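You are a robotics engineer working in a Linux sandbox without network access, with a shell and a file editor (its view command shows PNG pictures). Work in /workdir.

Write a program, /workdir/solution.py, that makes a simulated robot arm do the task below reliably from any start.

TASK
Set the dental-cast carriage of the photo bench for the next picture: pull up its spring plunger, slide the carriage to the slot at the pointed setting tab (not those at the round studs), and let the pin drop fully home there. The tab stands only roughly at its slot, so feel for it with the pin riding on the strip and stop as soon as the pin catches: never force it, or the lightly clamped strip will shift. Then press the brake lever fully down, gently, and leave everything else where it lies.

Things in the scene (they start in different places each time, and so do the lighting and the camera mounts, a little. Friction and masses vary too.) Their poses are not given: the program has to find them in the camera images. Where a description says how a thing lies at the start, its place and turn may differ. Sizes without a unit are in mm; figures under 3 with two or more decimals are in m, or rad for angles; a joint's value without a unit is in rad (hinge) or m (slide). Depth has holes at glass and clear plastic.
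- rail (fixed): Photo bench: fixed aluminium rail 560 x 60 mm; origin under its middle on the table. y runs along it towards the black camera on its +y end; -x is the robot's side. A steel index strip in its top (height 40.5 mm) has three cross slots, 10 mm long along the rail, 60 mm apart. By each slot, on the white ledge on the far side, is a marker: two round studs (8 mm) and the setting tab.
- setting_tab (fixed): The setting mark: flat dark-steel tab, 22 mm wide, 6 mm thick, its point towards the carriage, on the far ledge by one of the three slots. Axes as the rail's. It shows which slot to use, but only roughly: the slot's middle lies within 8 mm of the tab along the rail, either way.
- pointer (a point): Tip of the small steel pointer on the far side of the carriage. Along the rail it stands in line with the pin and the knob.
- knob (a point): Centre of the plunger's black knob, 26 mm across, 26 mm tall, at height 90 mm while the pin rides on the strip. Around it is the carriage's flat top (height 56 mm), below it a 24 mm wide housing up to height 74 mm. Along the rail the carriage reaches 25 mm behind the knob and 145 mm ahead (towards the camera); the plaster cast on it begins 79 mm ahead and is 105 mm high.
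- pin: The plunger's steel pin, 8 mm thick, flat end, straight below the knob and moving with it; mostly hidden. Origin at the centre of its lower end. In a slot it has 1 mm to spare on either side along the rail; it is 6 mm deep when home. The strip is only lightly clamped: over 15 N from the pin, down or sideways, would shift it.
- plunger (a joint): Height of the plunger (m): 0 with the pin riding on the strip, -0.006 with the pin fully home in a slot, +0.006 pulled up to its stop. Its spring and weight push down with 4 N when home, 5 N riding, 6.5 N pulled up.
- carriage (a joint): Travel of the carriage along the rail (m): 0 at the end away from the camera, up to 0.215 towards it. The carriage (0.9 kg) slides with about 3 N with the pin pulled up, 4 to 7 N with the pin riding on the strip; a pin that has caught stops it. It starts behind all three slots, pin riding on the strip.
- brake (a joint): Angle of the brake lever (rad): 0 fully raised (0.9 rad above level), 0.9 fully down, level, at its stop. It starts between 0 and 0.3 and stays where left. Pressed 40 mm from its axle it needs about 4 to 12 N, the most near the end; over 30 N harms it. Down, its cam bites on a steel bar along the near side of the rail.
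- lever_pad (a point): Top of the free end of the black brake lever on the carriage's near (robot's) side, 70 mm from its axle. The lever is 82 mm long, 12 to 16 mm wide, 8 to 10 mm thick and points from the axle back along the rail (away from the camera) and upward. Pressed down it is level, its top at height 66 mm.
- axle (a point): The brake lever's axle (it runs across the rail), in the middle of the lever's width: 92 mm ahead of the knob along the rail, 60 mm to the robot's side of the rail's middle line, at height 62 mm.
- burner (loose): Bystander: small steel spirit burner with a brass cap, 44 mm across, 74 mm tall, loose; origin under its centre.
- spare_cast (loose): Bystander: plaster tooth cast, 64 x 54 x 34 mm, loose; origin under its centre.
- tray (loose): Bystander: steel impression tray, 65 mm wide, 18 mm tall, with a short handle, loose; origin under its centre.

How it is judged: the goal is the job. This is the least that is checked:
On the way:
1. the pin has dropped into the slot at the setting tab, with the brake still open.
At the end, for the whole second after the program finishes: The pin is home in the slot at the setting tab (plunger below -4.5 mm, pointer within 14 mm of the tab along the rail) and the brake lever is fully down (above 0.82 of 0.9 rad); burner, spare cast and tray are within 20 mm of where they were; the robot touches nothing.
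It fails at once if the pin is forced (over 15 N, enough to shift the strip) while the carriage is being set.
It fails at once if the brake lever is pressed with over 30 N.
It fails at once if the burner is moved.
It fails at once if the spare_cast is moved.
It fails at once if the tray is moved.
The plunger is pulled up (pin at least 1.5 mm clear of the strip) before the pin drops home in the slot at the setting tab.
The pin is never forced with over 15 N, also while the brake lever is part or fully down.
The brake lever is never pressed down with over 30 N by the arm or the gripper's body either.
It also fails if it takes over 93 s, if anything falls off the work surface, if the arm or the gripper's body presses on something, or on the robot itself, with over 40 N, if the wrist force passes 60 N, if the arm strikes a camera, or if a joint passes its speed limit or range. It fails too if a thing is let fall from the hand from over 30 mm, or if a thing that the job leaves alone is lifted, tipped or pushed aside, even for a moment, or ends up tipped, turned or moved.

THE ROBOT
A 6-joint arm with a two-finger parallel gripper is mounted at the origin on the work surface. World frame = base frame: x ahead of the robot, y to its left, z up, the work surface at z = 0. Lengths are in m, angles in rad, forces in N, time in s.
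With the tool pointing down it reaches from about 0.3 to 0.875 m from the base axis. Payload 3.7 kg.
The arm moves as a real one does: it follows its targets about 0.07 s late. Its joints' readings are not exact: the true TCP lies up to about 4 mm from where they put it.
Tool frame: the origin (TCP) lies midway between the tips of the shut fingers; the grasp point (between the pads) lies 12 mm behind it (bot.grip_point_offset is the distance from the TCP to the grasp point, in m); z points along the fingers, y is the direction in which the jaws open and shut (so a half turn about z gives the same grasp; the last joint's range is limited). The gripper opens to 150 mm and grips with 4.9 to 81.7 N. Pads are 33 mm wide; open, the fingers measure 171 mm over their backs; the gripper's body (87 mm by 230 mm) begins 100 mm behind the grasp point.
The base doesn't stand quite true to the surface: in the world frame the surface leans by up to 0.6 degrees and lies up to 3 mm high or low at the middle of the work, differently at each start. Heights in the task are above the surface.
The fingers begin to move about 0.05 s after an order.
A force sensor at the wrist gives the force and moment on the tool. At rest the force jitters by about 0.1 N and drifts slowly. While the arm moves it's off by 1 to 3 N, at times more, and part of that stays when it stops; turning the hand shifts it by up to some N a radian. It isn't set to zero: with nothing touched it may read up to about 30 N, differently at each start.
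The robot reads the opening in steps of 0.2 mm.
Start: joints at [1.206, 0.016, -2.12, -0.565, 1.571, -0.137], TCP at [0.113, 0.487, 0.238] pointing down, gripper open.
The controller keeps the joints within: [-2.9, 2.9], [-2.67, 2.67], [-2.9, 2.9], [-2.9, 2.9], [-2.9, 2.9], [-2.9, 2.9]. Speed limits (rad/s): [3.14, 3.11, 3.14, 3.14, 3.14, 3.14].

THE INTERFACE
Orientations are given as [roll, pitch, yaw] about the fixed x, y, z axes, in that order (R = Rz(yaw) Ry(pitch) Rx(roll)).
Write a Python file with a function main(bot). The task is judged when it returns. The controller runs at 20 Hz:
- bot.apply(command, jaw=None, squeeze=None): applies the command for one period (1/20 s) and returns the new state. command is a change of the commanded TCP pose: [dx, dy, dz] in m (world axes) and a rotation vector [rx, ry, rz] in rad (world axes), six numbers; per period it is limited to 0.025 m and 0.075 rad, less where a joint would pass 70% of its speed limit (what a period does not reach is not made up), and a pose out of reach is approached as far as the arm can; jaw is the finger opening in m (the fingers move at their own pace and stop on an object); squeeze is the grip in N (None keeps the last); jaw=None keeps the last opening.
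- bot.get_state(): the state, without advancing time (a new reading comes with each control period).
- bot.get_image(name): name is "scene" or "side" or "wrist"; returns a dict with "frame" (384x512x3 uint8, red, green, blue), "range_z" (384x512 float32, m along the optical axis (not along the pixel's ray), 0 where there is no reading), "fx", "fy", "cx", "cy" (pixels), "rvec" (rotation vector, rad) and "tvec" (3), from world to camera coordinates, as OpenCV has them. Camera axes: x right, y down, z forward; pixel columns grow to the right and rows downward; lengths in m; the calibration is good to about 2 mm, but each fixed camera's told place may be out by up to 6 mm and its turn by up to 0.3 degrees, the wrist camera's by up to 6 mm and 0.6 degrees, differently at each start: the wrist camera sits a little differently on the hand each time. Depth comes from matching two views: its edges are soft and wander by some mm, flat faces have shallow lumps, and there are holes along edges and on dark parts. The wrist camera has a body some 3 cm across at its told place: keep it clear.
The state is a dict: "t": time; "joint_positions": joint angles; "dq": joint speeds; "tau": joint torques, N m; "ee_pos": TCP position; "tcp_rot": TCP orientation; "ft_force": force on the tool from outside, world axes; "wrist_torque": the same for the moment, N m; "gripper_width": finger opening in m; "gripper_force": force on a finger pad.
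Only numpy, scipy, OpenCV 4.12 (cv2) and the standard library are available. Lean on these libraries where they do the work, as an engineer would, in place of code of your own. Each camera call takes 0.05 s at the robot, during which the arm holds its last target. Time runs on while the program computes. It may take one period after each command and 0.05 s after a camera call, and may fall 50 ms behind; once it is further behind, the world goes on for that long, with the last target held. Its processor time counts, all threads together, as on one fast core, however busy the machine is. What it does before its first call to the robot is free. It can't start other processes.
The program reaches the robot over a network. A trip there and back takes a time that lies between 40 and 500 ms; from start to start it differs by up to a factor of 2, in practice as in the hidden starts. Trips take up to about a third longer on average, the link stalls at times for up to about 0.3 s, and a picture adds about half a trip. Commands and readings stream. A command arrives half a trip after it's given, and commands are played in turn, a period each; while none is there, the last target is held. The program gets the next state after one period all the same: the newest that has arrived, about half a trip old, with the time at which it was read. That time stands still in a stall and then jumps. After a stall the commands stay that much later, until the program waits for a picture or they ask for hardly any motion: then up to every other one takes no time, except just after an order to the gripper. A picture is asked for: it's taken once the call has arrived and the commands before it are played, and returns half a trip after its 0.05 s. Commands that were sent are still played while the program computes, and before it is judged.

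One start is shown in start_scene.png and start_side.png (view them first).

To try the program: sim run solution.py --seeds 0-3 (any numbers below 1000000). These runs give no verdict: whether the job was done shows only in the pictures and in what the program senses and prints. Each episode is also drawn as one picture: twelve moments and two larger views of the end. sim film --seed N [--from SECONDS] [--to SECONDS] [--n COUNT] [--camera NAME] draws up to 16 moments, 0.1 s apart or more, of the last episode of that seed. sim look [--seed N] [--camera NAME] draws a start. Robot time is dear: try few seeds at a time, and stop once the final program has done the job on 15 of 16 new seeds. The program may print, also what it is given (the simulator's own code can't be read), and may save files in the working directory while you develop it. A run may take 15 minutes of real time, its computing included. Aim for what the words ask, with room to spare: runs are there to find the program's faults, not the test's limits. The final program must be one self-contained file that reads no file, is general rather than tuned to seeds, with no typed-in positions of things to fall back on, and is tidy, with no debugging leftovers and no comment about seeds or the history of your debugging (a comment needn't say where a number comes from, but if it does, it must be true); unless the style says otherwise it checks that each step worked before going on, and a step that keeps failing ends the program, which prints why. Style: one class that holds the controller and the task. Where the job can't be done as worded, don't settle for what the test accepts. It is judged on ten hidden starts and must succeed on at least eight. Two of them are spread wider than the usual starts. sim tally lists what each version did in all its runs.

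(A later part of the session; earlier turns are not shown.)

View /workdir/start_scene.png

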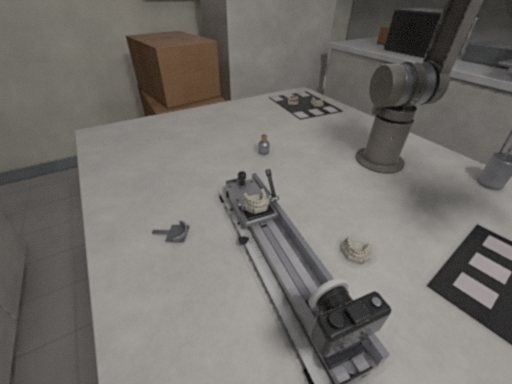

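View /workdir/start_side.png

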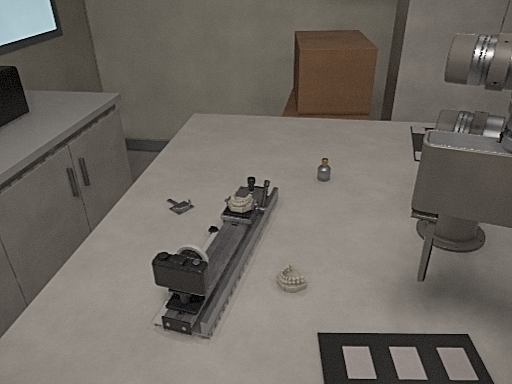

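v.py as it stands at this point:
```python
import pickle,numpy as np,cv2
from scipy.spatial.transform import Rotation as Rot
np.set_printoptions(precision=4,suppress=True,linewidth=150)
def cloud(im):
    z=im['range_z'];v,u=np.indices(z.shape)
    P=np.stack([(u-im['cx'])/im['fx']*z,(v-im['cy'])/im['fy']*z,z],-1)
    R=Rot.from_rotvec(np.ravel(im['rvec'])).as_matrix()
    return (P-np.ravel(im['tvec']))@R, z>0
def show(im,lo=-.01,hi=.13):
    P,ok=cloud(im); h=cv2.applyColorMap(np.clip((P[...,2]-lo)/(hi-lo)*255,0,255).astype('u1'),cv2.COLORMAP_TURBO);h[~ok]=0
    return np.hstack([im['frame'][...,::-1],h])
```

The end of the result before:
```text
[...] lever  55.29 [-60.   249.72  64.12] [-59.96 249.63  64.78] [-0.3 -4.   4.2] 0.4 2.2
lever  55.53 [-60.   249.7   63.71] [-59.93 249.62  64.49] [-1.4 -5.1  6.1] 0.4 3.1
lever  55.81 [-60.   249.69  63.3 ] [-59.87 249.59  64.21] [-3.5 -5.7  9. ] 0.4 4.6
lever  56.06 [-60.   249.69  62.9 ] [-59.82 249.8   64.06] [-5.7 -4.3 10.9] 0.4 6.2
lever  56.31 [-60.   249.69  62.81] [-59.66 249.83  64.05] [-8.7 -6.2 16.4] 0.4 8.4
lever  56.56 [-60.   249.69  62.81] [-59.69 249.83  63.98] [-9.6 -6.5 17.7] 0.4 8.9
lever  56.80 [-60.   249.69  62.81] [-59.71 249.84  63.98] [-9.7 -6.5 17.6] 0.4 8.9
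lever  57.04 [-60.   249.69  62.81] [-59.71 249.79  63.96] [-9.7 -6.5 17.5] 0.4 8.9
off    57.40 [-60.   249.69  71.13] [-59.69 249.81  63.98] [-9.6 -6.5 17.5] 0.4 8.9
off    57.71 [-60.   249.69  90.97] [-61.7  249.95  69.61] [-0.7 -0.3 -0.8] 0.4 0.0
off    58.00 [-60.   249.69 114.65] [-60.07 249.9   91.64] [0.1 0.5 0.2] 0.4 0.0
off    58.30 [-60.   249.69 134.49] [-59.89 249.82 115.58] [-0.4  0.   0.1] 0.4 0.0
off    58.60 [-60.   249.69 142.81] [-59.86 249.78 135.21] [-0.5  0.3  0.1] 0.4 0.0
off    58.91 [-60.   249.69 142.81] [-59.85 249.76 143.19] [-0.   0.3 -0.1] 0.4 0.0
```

```bash
cd /workdir; python3 -c "
from v import *
ims,log,info=pickle.load(open('data/ex3_1.pk','rb'))
r=[show(ims[k][0]) for k in 'abcdehij']
cv2.imwrite('pics/t.png',np.vstack([np.hstack(r[i:i+2]) for i in range(0,8,2)]))"
```

View /workdir/pics/t.png

View /workdir/pics/film_2_0.png

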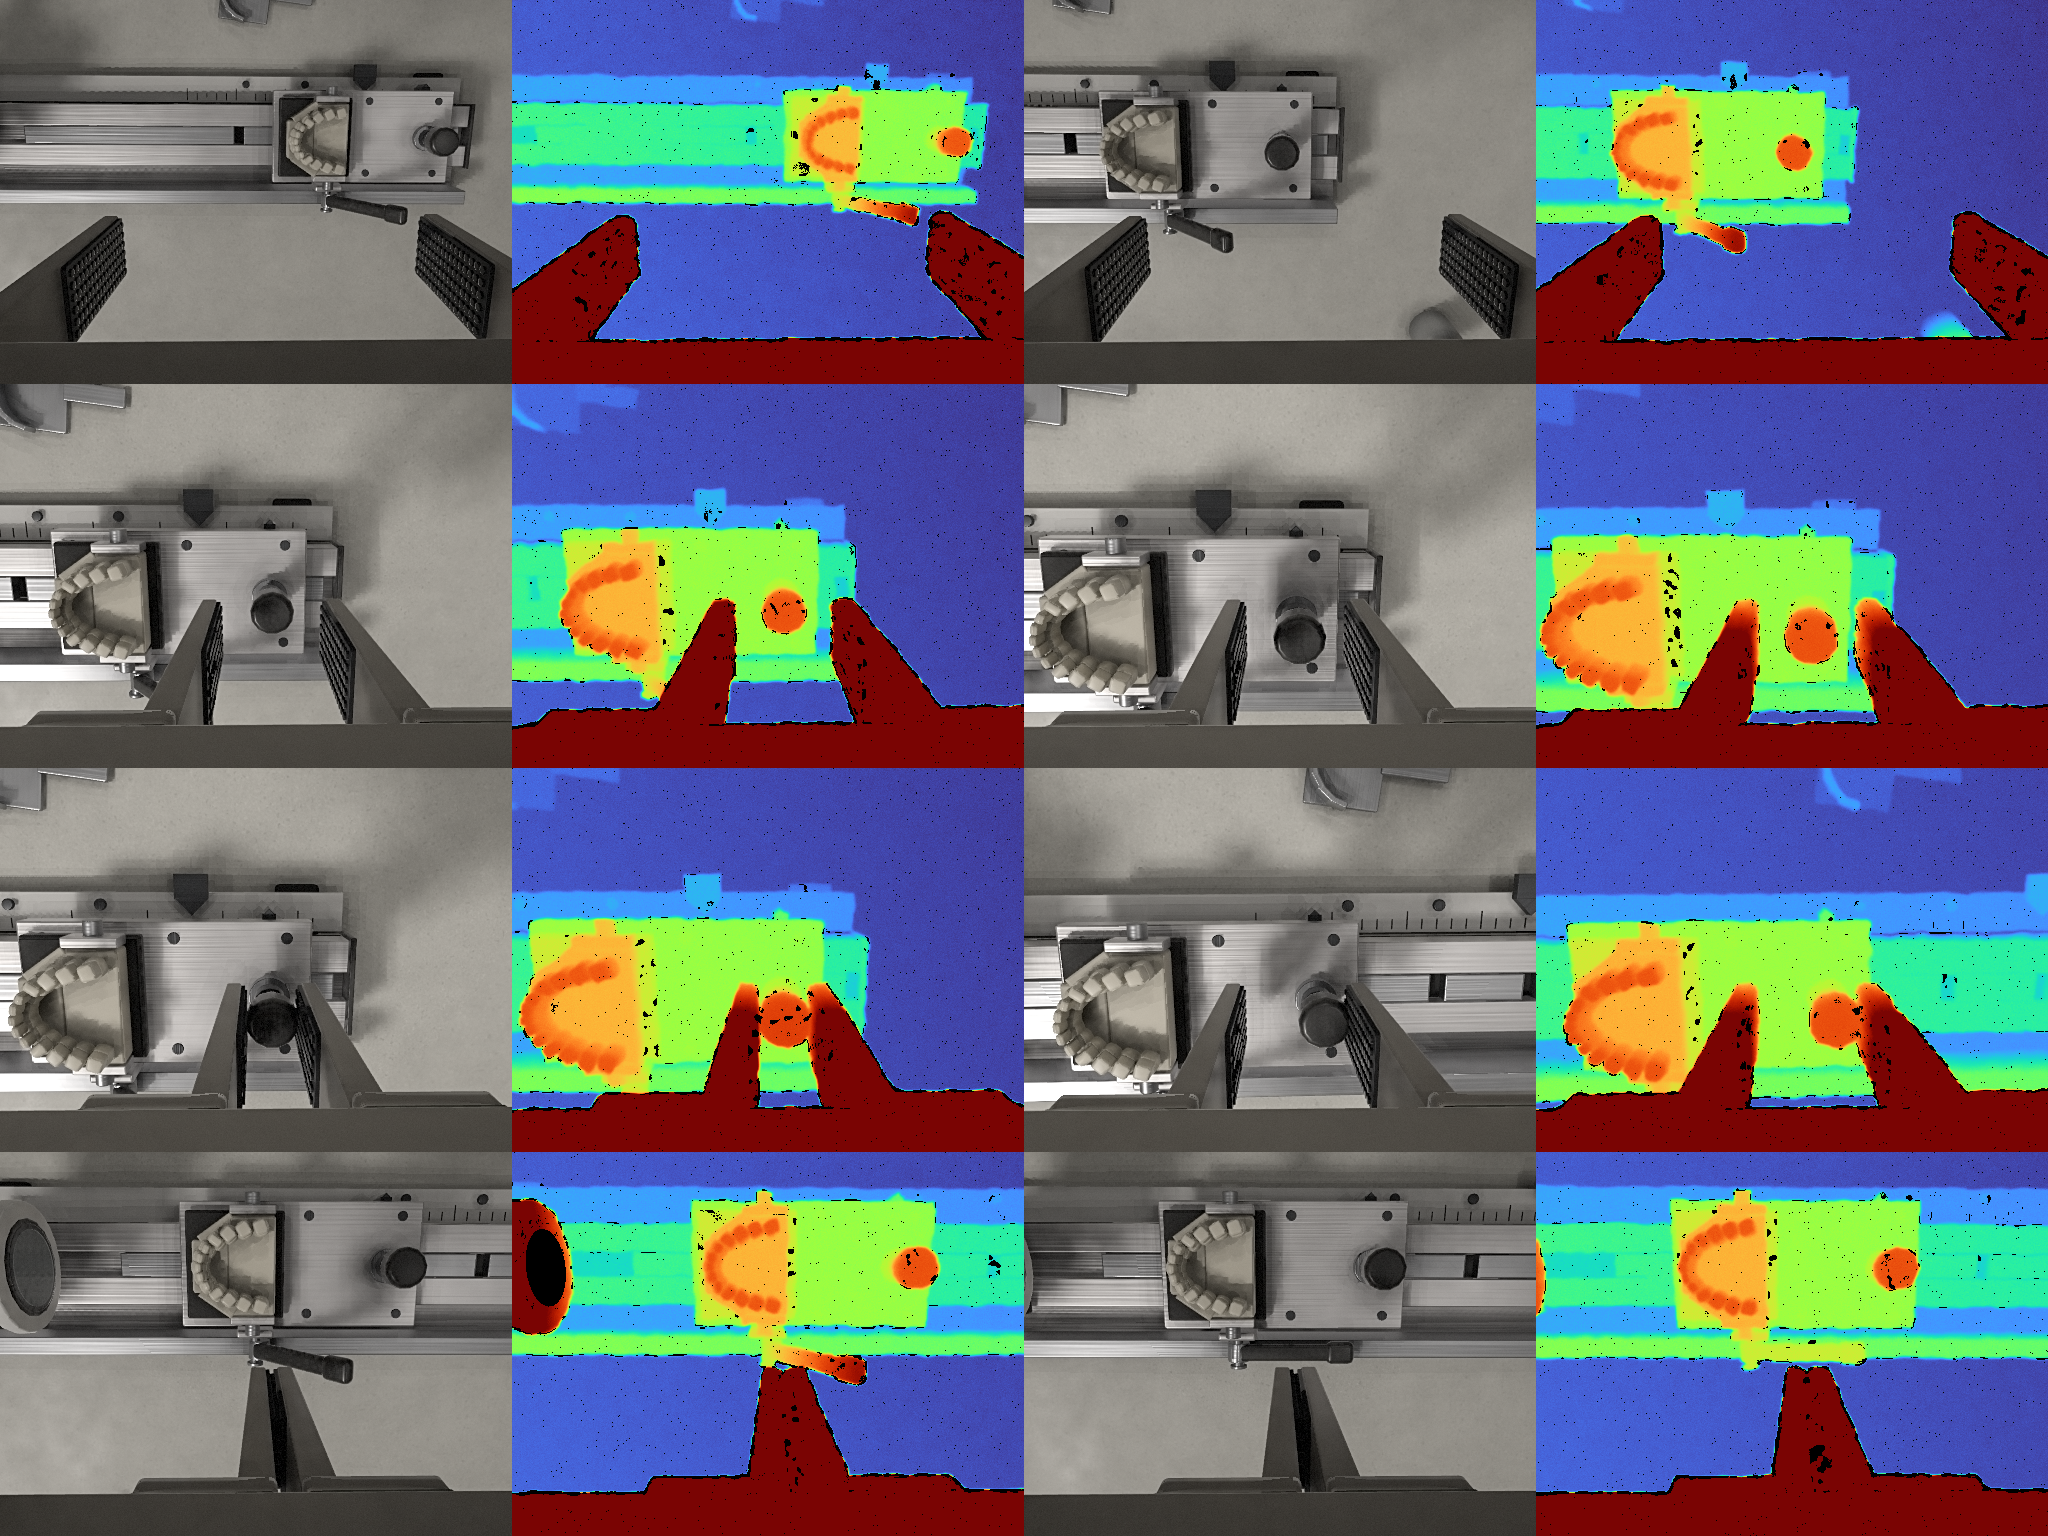

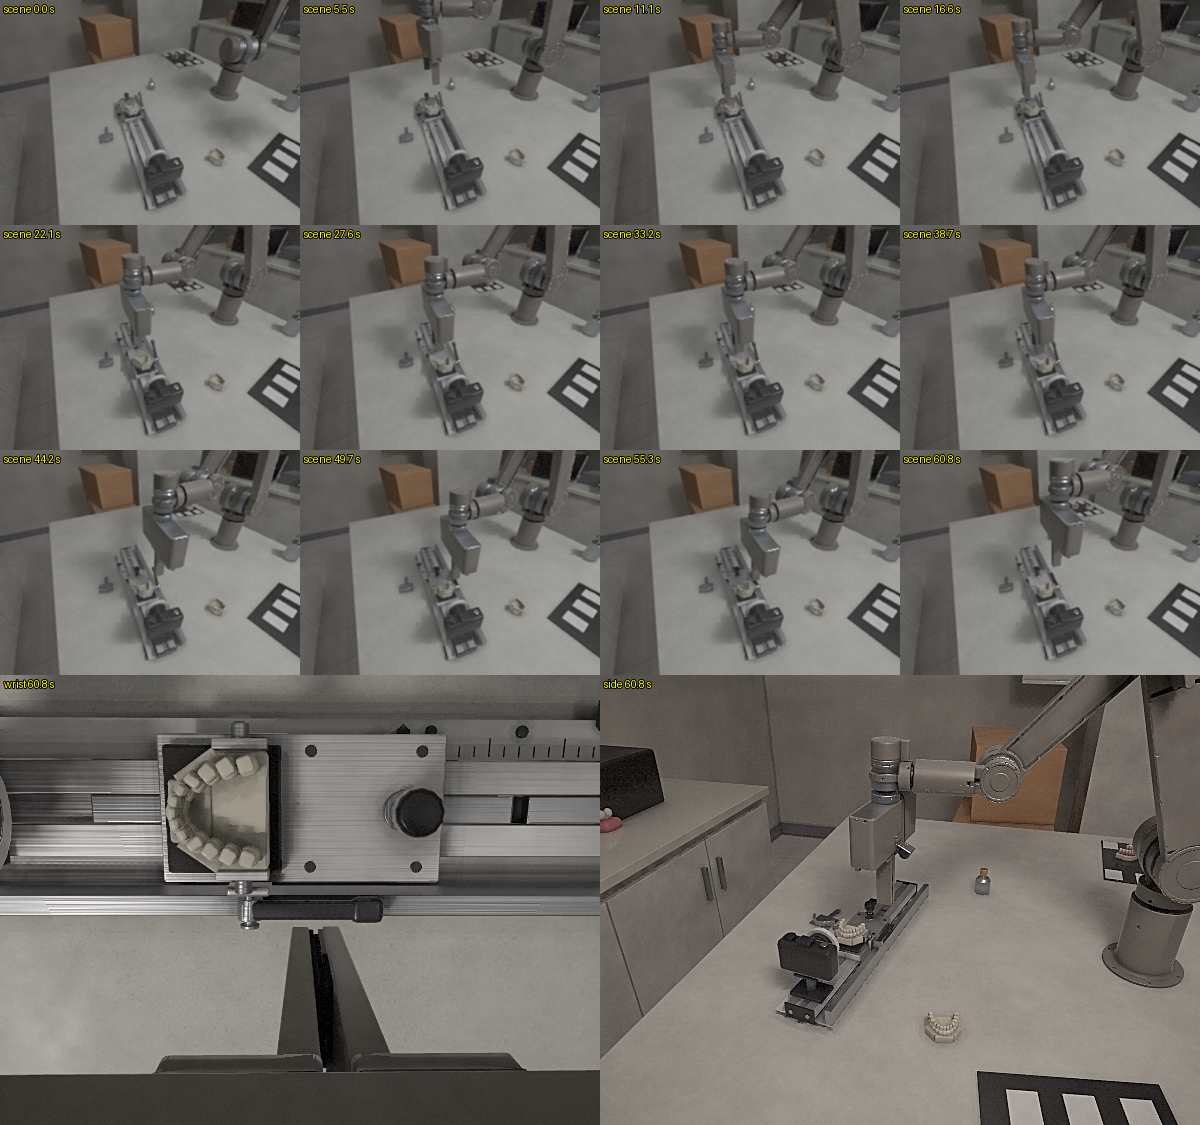

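```bash
cd /workdir; cat > solution.py <<'E'
"""Set the photo bench's carriage to the slot at the setting tab and close its brake.

Rail axes are used throughout: x across the rail (away from the robot), y along
it (towards the bench's camera), z up. Units are m, rad, N and s.
"""
import cv2
import numpy as np
from scipy.spatial.transform import Rotation

PERIOD = 0.05
UP = np.array([0.0, 0.0, 1.0])

# The bench and the hand.
KNOB_TOP = 0.103
KNOB_RADIUS = 0.013
KNOB_BEHIND_CAST = 0.108
TAB_WIDTH = 0.022
TAB_TOP = 0.022
SLOT_SPREAD = 0.008
SLOT_DEPTH = 0.006
AXLE = np.array([-0.060, 0.092, 0.062])  # from the table point under the knob
LEVER_RAISED = 0.9
LEVER_HALF_THICKNESS = 0.004
PAD_HALF_WIDTH = 0.0165
FINGER_THICKNESS = 0.010

# How the job is done.
SURVEY_HEIGHT = 0.22
SURVEY_BASELINE = 0.14
HOVER_HEIGHT = 0.125
GRASP_HEIGHT = 0.083
JAW_OPEN = 0.050
SQUEEZE = 15.0
PULL = 0.004
SEARCH_MARGIN = 0.004
FEEL_SPEED = 0.0016
TOUCH_SPEED = 0.0007
RIDING_LOAD = 5.0
DRAG_LIMIT = 10.0
YIELD_RATE = 0.00005  # m/s per N
PRESS_RADIUS = 0.070
LEVER_STOP_FORCE = 9.5
LAST_RETRY_TIME = 50.0


class TaskError(Exception):
    """A step has failed for good."""


class CarriageSetter:
    """The arm's controller, its perception and the steps of the task."""

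    def __init__(self, bot):
        self.bot = bot
        self.state = bot.get_state()
        self.fresh = True  # whether the last period brought a new reading
        self.target = np.array(self.state["ee_pos"])
        self.turn = Rotation.from_euler("xyz", self.state["tcp_rot"])
        self.force_zero = np.array(self.state["ft_force"])
        self.axes = np.eye(3)  # rows: the rail's axes in the world
        self.camera_shift = np.zeros(3)  # wrist camera's error, in the tool frame
        self.origin = None  # the table point under the knob
        self.knob_height = None  # of its top as the camera reads it, pin riding
        self.tab_y = None

    # ---------------------------------------------------------------- motion

    def step(self, delta=(0, 0, 0), spin=(0, 0, 0), **grip):
        """Move the target by delta (world axes) for one period."""
        before = self.state["t"]
        self.state = self.bot.apply(np.r_[delta, spin], **grip)
        self.target = self.target + delta
        self.fresh = self.state["t"] > before

    def creep(self, velocity):
        """One period at velocity (rail axes); stands still while the link is stalled."""
        self.step(np.asarray(velocity) @ self.axes * PERIOD * self.fresh)

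    def hold(self, seconds, **grip):
        for _ in range(round(seconds / PERIOD)):
            self.step(**grip)

    @staticmethod
    def ease(duration):
        """Shares of a smooth move per period, for a peak speed of 1 / duration."""
        u = np.linspace(0, 1, int(max(1.5 * duration, 0.3) / PERIOD) + 2)
        return np.diff(u * u * (3 - 2 * u))

    def move(self, goal, speed, turn=None, **grip):
        """Free move in a straight line, turning the hand at up to 1 rad/s."""
        turn = self.turn if turn is None else turn
        delta = goal - self.target
        spin = (turn * self.turn.inv()).as_rotvec()
        for share in self.ease(max(np.linalg.norm(delta) / speed, np.linalg.norm(spin))):
            self.step(delta * share, spin * share, **grip)
        self.turn = turn

    def settle(self):
        """Wait until the readings show the free arm at rest on its target."""
        for _ in range(60):
            self.step()
            if (np.linalg.norm(self.state["ee_pos"] - self.target) < 0.001
                    and np.abs(self.state["dq"]).max() < 0.012):
                return
        raise TaskError("the arm does not reach its target")

    def at(self, x, y, z):
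        """World point from rail coordinates."""
        return self.origin + np.array([x, y, z]) @ self.axes

    def where(self):
        """The TCP in rail coordinates."""
        return self.axes @ (self.state["ee_pos"] - self.origin)

    def force(self):
        """Force on the hand in rail axes."""
        return self.axes @ (self.state["ft_force"] - self.force_zero)

    def rest_force(self, wait=0.5):
        """Mean force once the commands under way have been played."""
        self.hold(wait)
        readings = []
        while len(readings) < 4:
            self.step()
            if self.fresh:
                readings.append(self.force())
        return np.mean(readings, axis=0)

    def tare(self):
        self.force_zero = self.force_zero + self.rest_force(0.1) @ self.axes

    # ------------------------------------------------------------ perception

    @staticmethod
    def cloud(image):
        """World point of each pixel, NaN where there is no depth."""
        depth = np.where(image["range_z"] > 0, image["range_z"], np.nan)
        v, u = np.indices(depth.shape)
        points = np.dstack([(u - image["cx"]) / image["fx"] * depth,
                            (v - image["cy"]) / image["fy"] * depth, depth])
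        return (points - image["tvec"]) @ Rotation.from_rotvec(image["rvec"]).as_matrix()

    @staticmethod
    def table_plane(points):
        """Coefficients (a, b, c) of the work surface z = a x + b y + c."""
        p = points[::4, ::4].reshape(-1, 3)
        p = p[np.abs(p[:, 2]) < 0.02]
        if len(p) < 300:
            raise TaskError("the work surface is not in view")
        basis = np.c_[p[:, :2], np.ones(len(p))]
        plane = np.array([0, 0, np.median(p[:, 2])])
        for tolerance in (0.008, 0.005, 0.003, 0.002):
            near = np.abs(basis @ plane - p[:, 2]) < tolerance
            plane = np.linalg.lstsq(basis[near], p[near, 2], rcond=None)[0]
        return plane

    @staticmethod
    def height(points, plane):
        return points[..., 2] - points[..., :2] @ plane[:2] - plane[2]

    @staticmethod
    def rail_axes(yaw, plane=(0, 0)):
        up = np.array([-plane[0], -plane[1], 1.0])
        across = np.cross([-np.sin(yaw), np.cos(yaw), 0], up)
        axes = np.array([across, np.cross(up, across), up])
        return axes / np.linalg.norm(axes, axis=1, keepdims=True)

    @staticmethod
    def largest_blob(mask):
        closed = cv2.morphologyEx(mask.astype(np.uint8), cv2.MORPH_CLOSE, np.ones((3, 3)))
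        count, labels, stats, _ = cv2.connectedComponentsWithStats(closed)
        if count < 2:
            return mask
        return mask & (labels == 1 + np.argmax(stats[1:, cv2.CC_STAT_AREA]))

    @staticmethod
    def rectify(image, layer, origin, axes, xs, ys, z):
        """Sample a per-pixel layer on a grid at height z; NaN outside the picture."""
        grid = np.dstack(np.meshgrid(xs, ys, [z], indexing="ij"))
        camera = Rotation.from_rotvec(image["rvec"]).as_matrix()
        p = (origin + grid @ axes) @ camera.T + image["tvec"]
        uv = p[..., :2] / p[..., 2:] * [image["fx"], image["fy"]] + [image["cx"], image["cy"]]
        return cv2.remap(layer.astype(np.float32), uv.astype(np.float32), None,
                         cv2.INTER_LINEAR, borderValue=np.nan)

    def find_bench(self, image):
        """Rough place of the knob and heading of the rail from a fixed camera."""
        points = self.cloud(image)
        h = self.height(points, self.table_plane(points))
        reach = np.linalg.norm(points[..., :2], axis=2)
        keep = (h > 0.028) & (h < 0.22) & (reach > 0.2) & (reach < 1.0)
        p, h = points[keep][:, :2], h[keep]
        cells = tuple(((p + 1.0) / 0.008).astype(int).T)
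        occupied = np.zeros((251, 251), bool)
        occupied[cells] = True
        bench = self.largest_blob(occupied)[cells]
        p, h = p[bench], h[bench]
        rail, camera = p[(h > 0.035) & (h < 0.06)][::3], p[h > 0.14]
        if len(rail) < 100 or len(camera) < 20:
            raise TaskError("the bench is not in view")
        yaws = np.radians(np.arange(-90, 90, 0.5))
        low, high = np.percentile(rail @ [np.cos(yaws), np.sin(yaws)], [2, 98], axis=0)
        yaw = yaws[np.argmin(high - low)]
        if (camera.mean(0) - rail.mean(0)) @ self.rail_axes(yaw)[1, :2] < 0:
            yaw += np.pi
        axes = self.rail_axes(yaw)
        q = p @ axes[:2, :2].T
        cast = q[(q[:, 1] < np.percentile(q[:, 1], 0.3) + 0.28) & (h > 0.08) & (h < 0.11)]
        if len(cast) < 20:
            raise TaskError("the carriage is not in view")
        return (np.median(cast, axis=0) - [0, KNOB_BEHIND_CAST]) @ axes[:2], yaw

    def calibrate_camera(self, image):
        """Find the wrist camera's error from where it sees the wide open fingers."""
        tcp, tool = self.state["ee_pos"], self.turn.as_matrix()
        q = (self.cloud(image).reshape(-1, 3) - tcp) @ tool
        eye = (-Rotation.from_rotvec(image["rvec"]).inv().apply(image["tvec"]) - tcp) @ tool
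        seen = []
        for side in (-1, 1):
            finger = q[(np.abs(q[:, 1] - side * self.state["gripper_width"] / 2) < 0.02)
                       & (q[:, 2] > -0.05) & (q[:, 2] < 0.02)]
            shank = finger[finger[:, 2] < -0.015]
            if len(shank) < 300:
                raise TaskError("the wrist camera does not see the fingers")
            edge = np.percentile(shank[:, 0], 90)
            face = np.median(shank[np.abs(shank[:, 0] - edge + 0.015) < 0.01, 1])
            # Depth is blurred at the tip, so its outline is projected on the pad's face.
            hits = eye + (finger - eye) * (face - eye[1]) / (finger[:, 1:2] - eye[1])
            tip = np.percentile(hits[np.abs(hits[:, 0] - edge + 0.015) < 0.01, 2], 99.5)
            seen.append([edge - PAD_HALF_WIDTH, face, tip])
        return -np.mean(seen, axis=0)

    def look(self):
        """Wrist picture at rest, its points and the table's plane, all calibrated."""
        self.settle()
        return self.correct(self.bot.get_image("wrist"))

    def correct(self, image):
        shift = Rotation.from_rotvec(image["rvec"]).apply(self.turn.apply(self.camera_shift))
        image = dict(image, tvec=image["tvec"] - shift)
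        points = self.cloud(image)
        return image, points, self.table_plane(points)

    def find_knob(self, view, guess, radius):
        """The table point under the knob and the height of the knob's top."""
        _, points, plane = view
        h = self.height(points, plane)
        near = np.linalg.norm(points[..., :2] - guess[:2], axis=2) < radius
        blob = self.largest_blob(near & (np.abs(h - KNOB_TOP + 0.003) < 0.011))
        if blob.sum() < 60:
            raise TaskError("the knob is not in view")
        top = np.median(h[blob])
        face = points[blob & (np.abs(h - top) < 0.003)][:, :2]
        centre, size = cv2.minEnclosingCircle((face * 1000).astype(np.float32))
        if abs(size / 1000 - KNOB_RADIUS) > 0.0035:
            raise TaskError(f"what should be the knob is {2 * size:.0f} mm across")
        centre = np.array(centre) / 1000
        return np.r_[centre, centre @ plane[:2] + plane[2]], top

    def find_heading(self, view, origin, yaw):
        """The heading along which the rail's long edges line up most sharply."""
        image, _, plane = view
        grey = cv2.cvtColor(image["frame"], cv2.COLOR_RGB2GRAY)
        xs, ys = np.arange(-0.06, 0.07, 0.0005), np.arange(0.0, 0.28, 0.002)

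        def sharpness(angle):
            flat = self.rectify(image, grey, origin, self.rail_axes(angle, plane), xs, ys, 0.04)
            return np.sum(np.nanmean(np.diff(flat, axis=0), axis=1) ** 2)

        for span in (4.0, 0.5):
            yaw = max(yaw + np.radians(np.linspace(-span, span, 17)), key=sharpness)
        return yaw

    def find_tab(self, view, origin, axes, start, stop):
        """Place along the rail of the wide dark mark that juts out over the ledge."""
        image, points, plane = view
        grey = cv2.cvtColor(image["frame"], cv2.COLOR_RGB2GRAY)
        pitch, flank, gap = 0.0005, 8, 4
        ys = np.arange(start - TAB_WIDTH, stop + TAB_WIDTH, pitch)

        def profile(layer, near, far):
            xs = np.arange(near, far, pitch)
            return self.rectify(image, layer, origin, axes, xs, ys, TAB_TOP).mean(axis=0)

        body = np.ones(round(TAB_WIDTH / pitch) + 1 - gap)
        middle = np.pad(body / len(body), flank + gap)
        beside = np.pad(np.ones(flank) / flank, (0, len(middle) - flank))
        light = np.log(profile(grey, 0.054, 0.066) + 5)
        left, right = (np.convolve(light, k - middle, "same") for k in (beside, beside[::-1]))
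        # A hole in the depth counts as raised: dark steel gives many.
        raised = profile(~(self.height(points, plane) < 0.012), 0.061, 0.066)
        fits = ((np.minimum(left, right) > 0.1) & (np.convolve(raised, middle, "same") > 0.5)
                & (ys > start) & (ys < stop))
        if not fits.any():
            raise TaskError("the setting tab is not in view")
        return ys[np.argmax(np.where(fits, left + right, 0))]

    def attempt(self, action):
        """Run a measurement, repeating it on fresh pictures if it fails."""
        for _ in range(2):
            try:
                return action()
            except TaskError as error:
                print(f"looking again: {error}")
        return action()

    # ------------------------------------------------------------------ task

    def survey(self):
        """Measure the rail, the knob and the tab, and end above the knob."""
        cameras = iter(("scene", "side", "scene"))
        self.origin, yaw = self.attempt(lambda: self.find_bench(self.bot.get_image(next(cameras))))
        self.axes = self.rail_axes(yaw)
        self.move(self.target + 0.03 * UP, 0.2)
        self.move(self.at(-0.03, SURVEY_BASELINE, SURVEY_HEIGHT), 0.45, self.hand_down(yaw))
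        self.settle()
        self.camera_shift = self.attempt(lambda: self.calibrate_camera(self.bot.get_image("wrist")))

        def measure():
            view = self.look()
            knob, _ = self.find_knob(view, self.origin, 0.045)
            heading = self.find_heading(view, knob, yaw)
            axes = self.rail_axes(heading, view[2])
            return knob, axes, self.find_tab(view, knob, axes, 0.012, 0.23)

        first, axes, self.tab_y = self.attempt(measure)

        # The camera's tilt on the hand makes the knob seem to drift between two
        # views along the rail; the same drift is in the measured direction.
        self.move(self.at(-0.03, 0, SURVEY_HEIGHT), 0.25)
        second, _ = self.attempt(lambda: self.find_knob(self.look(), first, 0.025))
        along = axes[1] + (first - second) / SURVEY_BASELINE
        yaw = np.arctan2(-along[0], along[1])
        self.axes = self.rail_axes(yaw, along[:2] * along[2] / (along[:2] @ along[:2]))
        self.origin = second

        self.move(self.at(0, 0, HOVER_HEIGHT), 0.2, self.hand_down(yaw), jaw=JAW_OPEN)
        self.origin, self.knob_height = self.attempt(
            lambda: self.find_knob(self.look(), second, 0.02))
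        print(f"the tab is {self.tab_y * 1000:.1f} mm ahead of the knob")

    @staticmethod
    def hand_down(yaw):
        """Fingers down, jaws along the rail, wrist camera over the far ledge."""
        return Rotation.from_euler("xyz", [np.pi, 0, yaw])

    def grasp_knob(self):
        self.move(self.at(0, 0, GRASP_HEIGHT), 0.07)
        self.settle()
        self.tare()
        self.hold(0.3, jaw=0.0, squeeze=SQUEEZE)
        for _ in range(40):
            self.step()
            if self.state["gripper_force"] > 0.7 * SQUEEZE:
                break
        self.hold(0.2)
        self.check_grip()

    def check_grip(self):
        if abs(self.state["gripper_width"] - 2 * KNOB_RADIUS) > 0.004:
            raise TaskError("the knob is not between the fingers")

    def carry(self, y):
        """Pull the plunger up and slide the carriage to y; returns the spring's pull."""
        self.move(self.target + PULL * self.axes[2], 0.008)
        if not -11.0 < self.rest_force()[2] < -3.0:
            raise TaskError("the plunger does not come up freely")
        distance = y - self.where()[1]
        for share in self.ease(max(abs(distance) / 0.045, 0.8)):
            sideways, drag, _ = self.force()
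            if abs(drag) > DRAG_LIMIT:
                raise TaskError("the carriage does not slide freely")
            self.step(np.array([YIELD_RATE * sideways * PERIOD, distance * share, 0]) @ self.axes)
        self.move(self.target - (PULL - 0.0015) * self.axes[2], 0.006)
        self.check_grip()
        return self.rest_force()[2]

    def sink(self, spring, floor):
        """Lower the knob until the pin bears on something (True) or the TCP is at floor."""
        for _ in range(round(12.0 / PERIOD)):
            sideways, drag, lift = self.force()
            z = self.where()[2]
            if lift - spring > 2.5:
                return True
            if z < floor:
                return False
            # Once the pin is well inside a slot nothing can meet it.
            speed = 0.003 if floor + 0.001 < z < floor + 0.0035 else TOUCH_SPEED
            self.creep([YIELD_RATE * sideways, 4 * YIELD_RATE * drag, -speed])
        raise TaskError("the knob does not go down")

    def ride(self, spring, end):
        """Slide with the pin on the strip until it gives way or catches (True), or to end."""
        for _ in range(round(25.0 / PERIOD)):
            sideways, drag, lift = self.force()
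            load = lift - spring
            if load < 1.5 or -drag > DRAG_LIMIT:
                return True
            if self.where()[1] > end:
                return False
            self.creep([YIELD_RATE * sideways, FEEL_SPEED, YIELD_RATE * (load - RIDING_LOAD)])
        raise TaskError("the carriage does not advance")

    def feel_for_slot(self, strip, margin):
        """Search around the tab; strip is the TCP's height with the pin riding."""
        spring = self.carry(self.tab_y - SLOT_SPREAD - margin)
        for _ in range(5):
            if not self.sink(spring, strip - SLOT_DEPTH + 0.001):
                return True
            self.rest_force(0.3)
            if self.where()[2] < strip - SLOT_DEPTH / 2:
                return True
            if not self.ride(spring, self.tab_y + SLOT_SPREAD + margin):
                break
        return False

    def set_carriage(self):
        self.grasp_knob()
        strip = self.where()[2]
        margin = SEARCH_MARGIN
        while not self.feel_for_slot(strip, margin):
            if self.state["t"] > LAST_RETRY_TIME:
                raise TaskError("the pin finds no slot at the tab")
            print("no slot felt, searching again")
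            margin += 0.002
        self.rest_force(0.3)
        x, y, _ = self.where()
        print(f"the pin caught {(y - self.tab_y) * 1000:+.1f} mm from the tab")
        self.origin, self.tab_y = self.at(x, y, 0), self.tab_y - y
        self.hold(0.6, jaw=JAW_OPEN)
        self.move(self.at(0, 0, HOVER_HEIGHT), 0.1)
        self.origin = self.attempt(self.check_pin)

    def check_pin(self, view=None):
        """Make sure the knob is down and level with the tab; returns its table point."""
        view = view or self.look()
        knob, top = self.find_knob(view, self.origin, 0.02)
        depth = self.knob_height - top
        print(f"the knob is {depth * 1000:.1f} mm down")
        if depth < 0.0045:
            raise TaskError("the pin is not home")
        return knob

    def lever_point(self, angle):
        """TCP that puts the shut fingers' rear edge on the lever at an angle above level."""
        c, s = np.cos(angle), np.sin(angle)
        return self.at(*(AXLE + [0, FINGER_THICKNESS - PRESS_RADIUS * c + LEVER_HALF_THICKNESS * s,
                                 PRESS_RADIUS * s + LEVER_HALF_THICKNESS * c]))

    def press_lever(self):
        """Follow the lever's arc down, slowly at the end, until its stop is felt."""
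        above = self.lever_point(LEVER_RAISED) + 0.025 * UP
        self.move(self.target + (above[2] - self.target[2]) * UP, 0.15)
        self.move(above, 0.2, jaw=0.0, squeeze=40.0)
        self.settle()
        self.tare()
        self.move(self.lever_point(LEVER_RAISED), 0.04)
        angle = LEVER_RAISED
        while angle > -0.1:
            if self.force()[2] > LEVER_STOP_FORCE:
                if self.rest_force(0.4)[2] > LEVER_STOP_FORCE + 1.5:
                    break
            speed = np.interp(angle, [0.045, 0.09, 0.3], [0.001, 0.005, 0.02])
            angle -= speed * PERIOD / PRESS_RADIUS * self.fresh
            self.step(self.lever_point(angle) - self.target)
        print(f"the lever stopped the hand at {self.where()[2] * 1000:.1f} mm"
              f" with {np.linalg.norm(self.force()):.1f} N")
        self.move(self.target + 0.08 * UP, 0.12)

    def lever_angle(self, view):
        """The lever's angle above level, from the height of its outer half."""
        _, points, plane = view
        q = (points - self.origin) @ self.axes.T - AXLE
        rise = self.height(points, plane) - AXLE[2] - LEVER_HALF_THICKNESS
        on_lever = (np.abs(q[..., 0]) < 0.005) & (np.abs(q[..., 1] + 0.055) < 0.02) & (rise > -0.006)
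        if on_lever.sum() < 20:
            raise TaskError("the lever is not in view")
        return np.median(np.arctan2(rise[on_lever], -q[on_lever][:, 1]))

    def close_brake(self):
        for _ in range(2):
            self.press_lever()
            angle = self.attempt(lambda: self.lever_angle(self.look()))
            print(f"the lever is {angle:+.3f} rad from level")
            if angle < 0.05:
                return
        raise TaskError("the brake lever does not go fully down")

    def run(self):
        try:
            self.survey()
            self.set_carriage()
            self.close_brake()
            self.attempt(self.check_pin)
            print(f"done after {self.state['t']:.1f} s")
        except TaskError as error:
            print(f"giving up: {error}")
            self.hold(0.8, jaw=max(JAW_OPEN, self.state["gripper_width"]))
            self.move(self.target + 0.06 * UP, 0.1)


def main(bot):
    CarriageSetter(bot).run()
E
cat > dbg.py <<'E'

import pickle,os,sys
class Spy:
    def __init__(s,bot): s.bot=bot;s.ims=[];s.log=[];s.c=None
    def get_state(s): return s.bot.get_state()
    def get_image(s,n):
        im=s.bot.get_image(n);s.ims.append((n,im,s.c.state));return im
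    def apply(s,cmd,**k):
        st=s.bot.apply(cmd,**k);c=s.c
        f=sys._getframe(1)
        while f.f_code.co_name in('step','creep','hold','move','settle','rest_force'):f=f.f_back
        if c.origin is not None: s.log.append((f.f_code.co_name,st['t'],c.axes@(c.target+cmd[:3]-c.origin),c.axes@(st['ee_pos']-c.origin),c.axes@(st['ft_force']-c.force_zero),st['gripper_width']))
        return st
def main(bot):
    s=Spy(bot);c=s.c=CarriageSetter(s)
    try:c.run()
    finally:
        import time
        n='data/run_%d.pk'%(time.time()*1000%1e8)
        print(n,'shift',np.round(c.camera_shift*1e3,1),'knob h',c.knob_height,'origin',np.round(c.origin,3),'along',np.round(c.axes[1],4))
        pickle.dump((s.ims,s.log),open(n,'wb'))
E
cat > lg.py <<'E'
from v import *
import sys
ims,log=pickle.load(open(sys.argv[1],'rb'))
tags=sys.argv[2].split(',');n=int(sys.argv[3]); t0,t1=map(float,sys.argv[4:6]) if len(sys.argv)>4 else (0,100)
f=lambda v,d:' '.join('%7.*f'%(d,x) for x in v)
for i,(tag,t,c,p,F,w) in enumerate(log):
    if (tag in tags or tags==['all']) and i%n==0 and t0<t<t1: print('%-7s %.2f |%s |%s |%s'%(tag[:7],t,f(c*1e3,2),f(p*1e3,2),f(F,1)))
E
python3 -c "
from v import *;from solution import *
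ims,log,info=pickle.load(open('data/ex3_1.pk','rb'))
b=CarriageSetter.__new__(CarriageSetter)
k,yaw=b.find_bench(ims['scene']);print(k,yaw)
for n in 'wab':
  b.state=ims[n][1];b.turn=Rotation.from_euler('xyz',b.state['tcp_rot']);b.camera_shift=b.calibrate_camera(ims[n][0]);print(b.camera_shift)
for n in 'abchij':
  v=b.correct(ims[n][0])
  if n=='h':k=k+b.rail_axes(yaw)[1]*.195
  o,top=b.find_knob(v,k,.03);print(n,o,top)
  if n in 'ab':
    y=b.find_heading(v,o,yaw);A=b.rail_axes(y,v[2]);print(y,b.find_tab(v,o,A,.012,.23))
  if n in 'ij': b.origin=o;b.axes=A;print(b.lever_angle(v))
"
```

```text
[ 0.5978 -0.1466  0.    ] -0.1308996938995747
[ 0.0047 -0.0014  0.0039]
[ 0.0046 -0.0016  0.0042]
[ 0.0047 -0.0015  0.0037]
a [ 0.6012 -0.1406 -0.0037] 0.10183909448801959
-0.136353847812057 0.05300000000000006
b [ 0.6001 -0.1412 -0.0025] 0.1022079579838592
-0.136353847812057 0.05300000000000006
c [ 0.6007 -0.1422 -0.0023] 0.10200673890063143
Traceback (most recent call last):
  File "<string>", line 11, in <module>
    o,top=b.find_knob(v,k,.03);print(n,o,top)
          ~~~~~~~~~~~^^^^^^^^^
  File "/workdir/solution.py", line 256, in find_knob
    raise TaskError(f"what should be the knob is {2 * size:.0f} mm across")
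solution.TaskError: what should be the knob is 44 mm across
```

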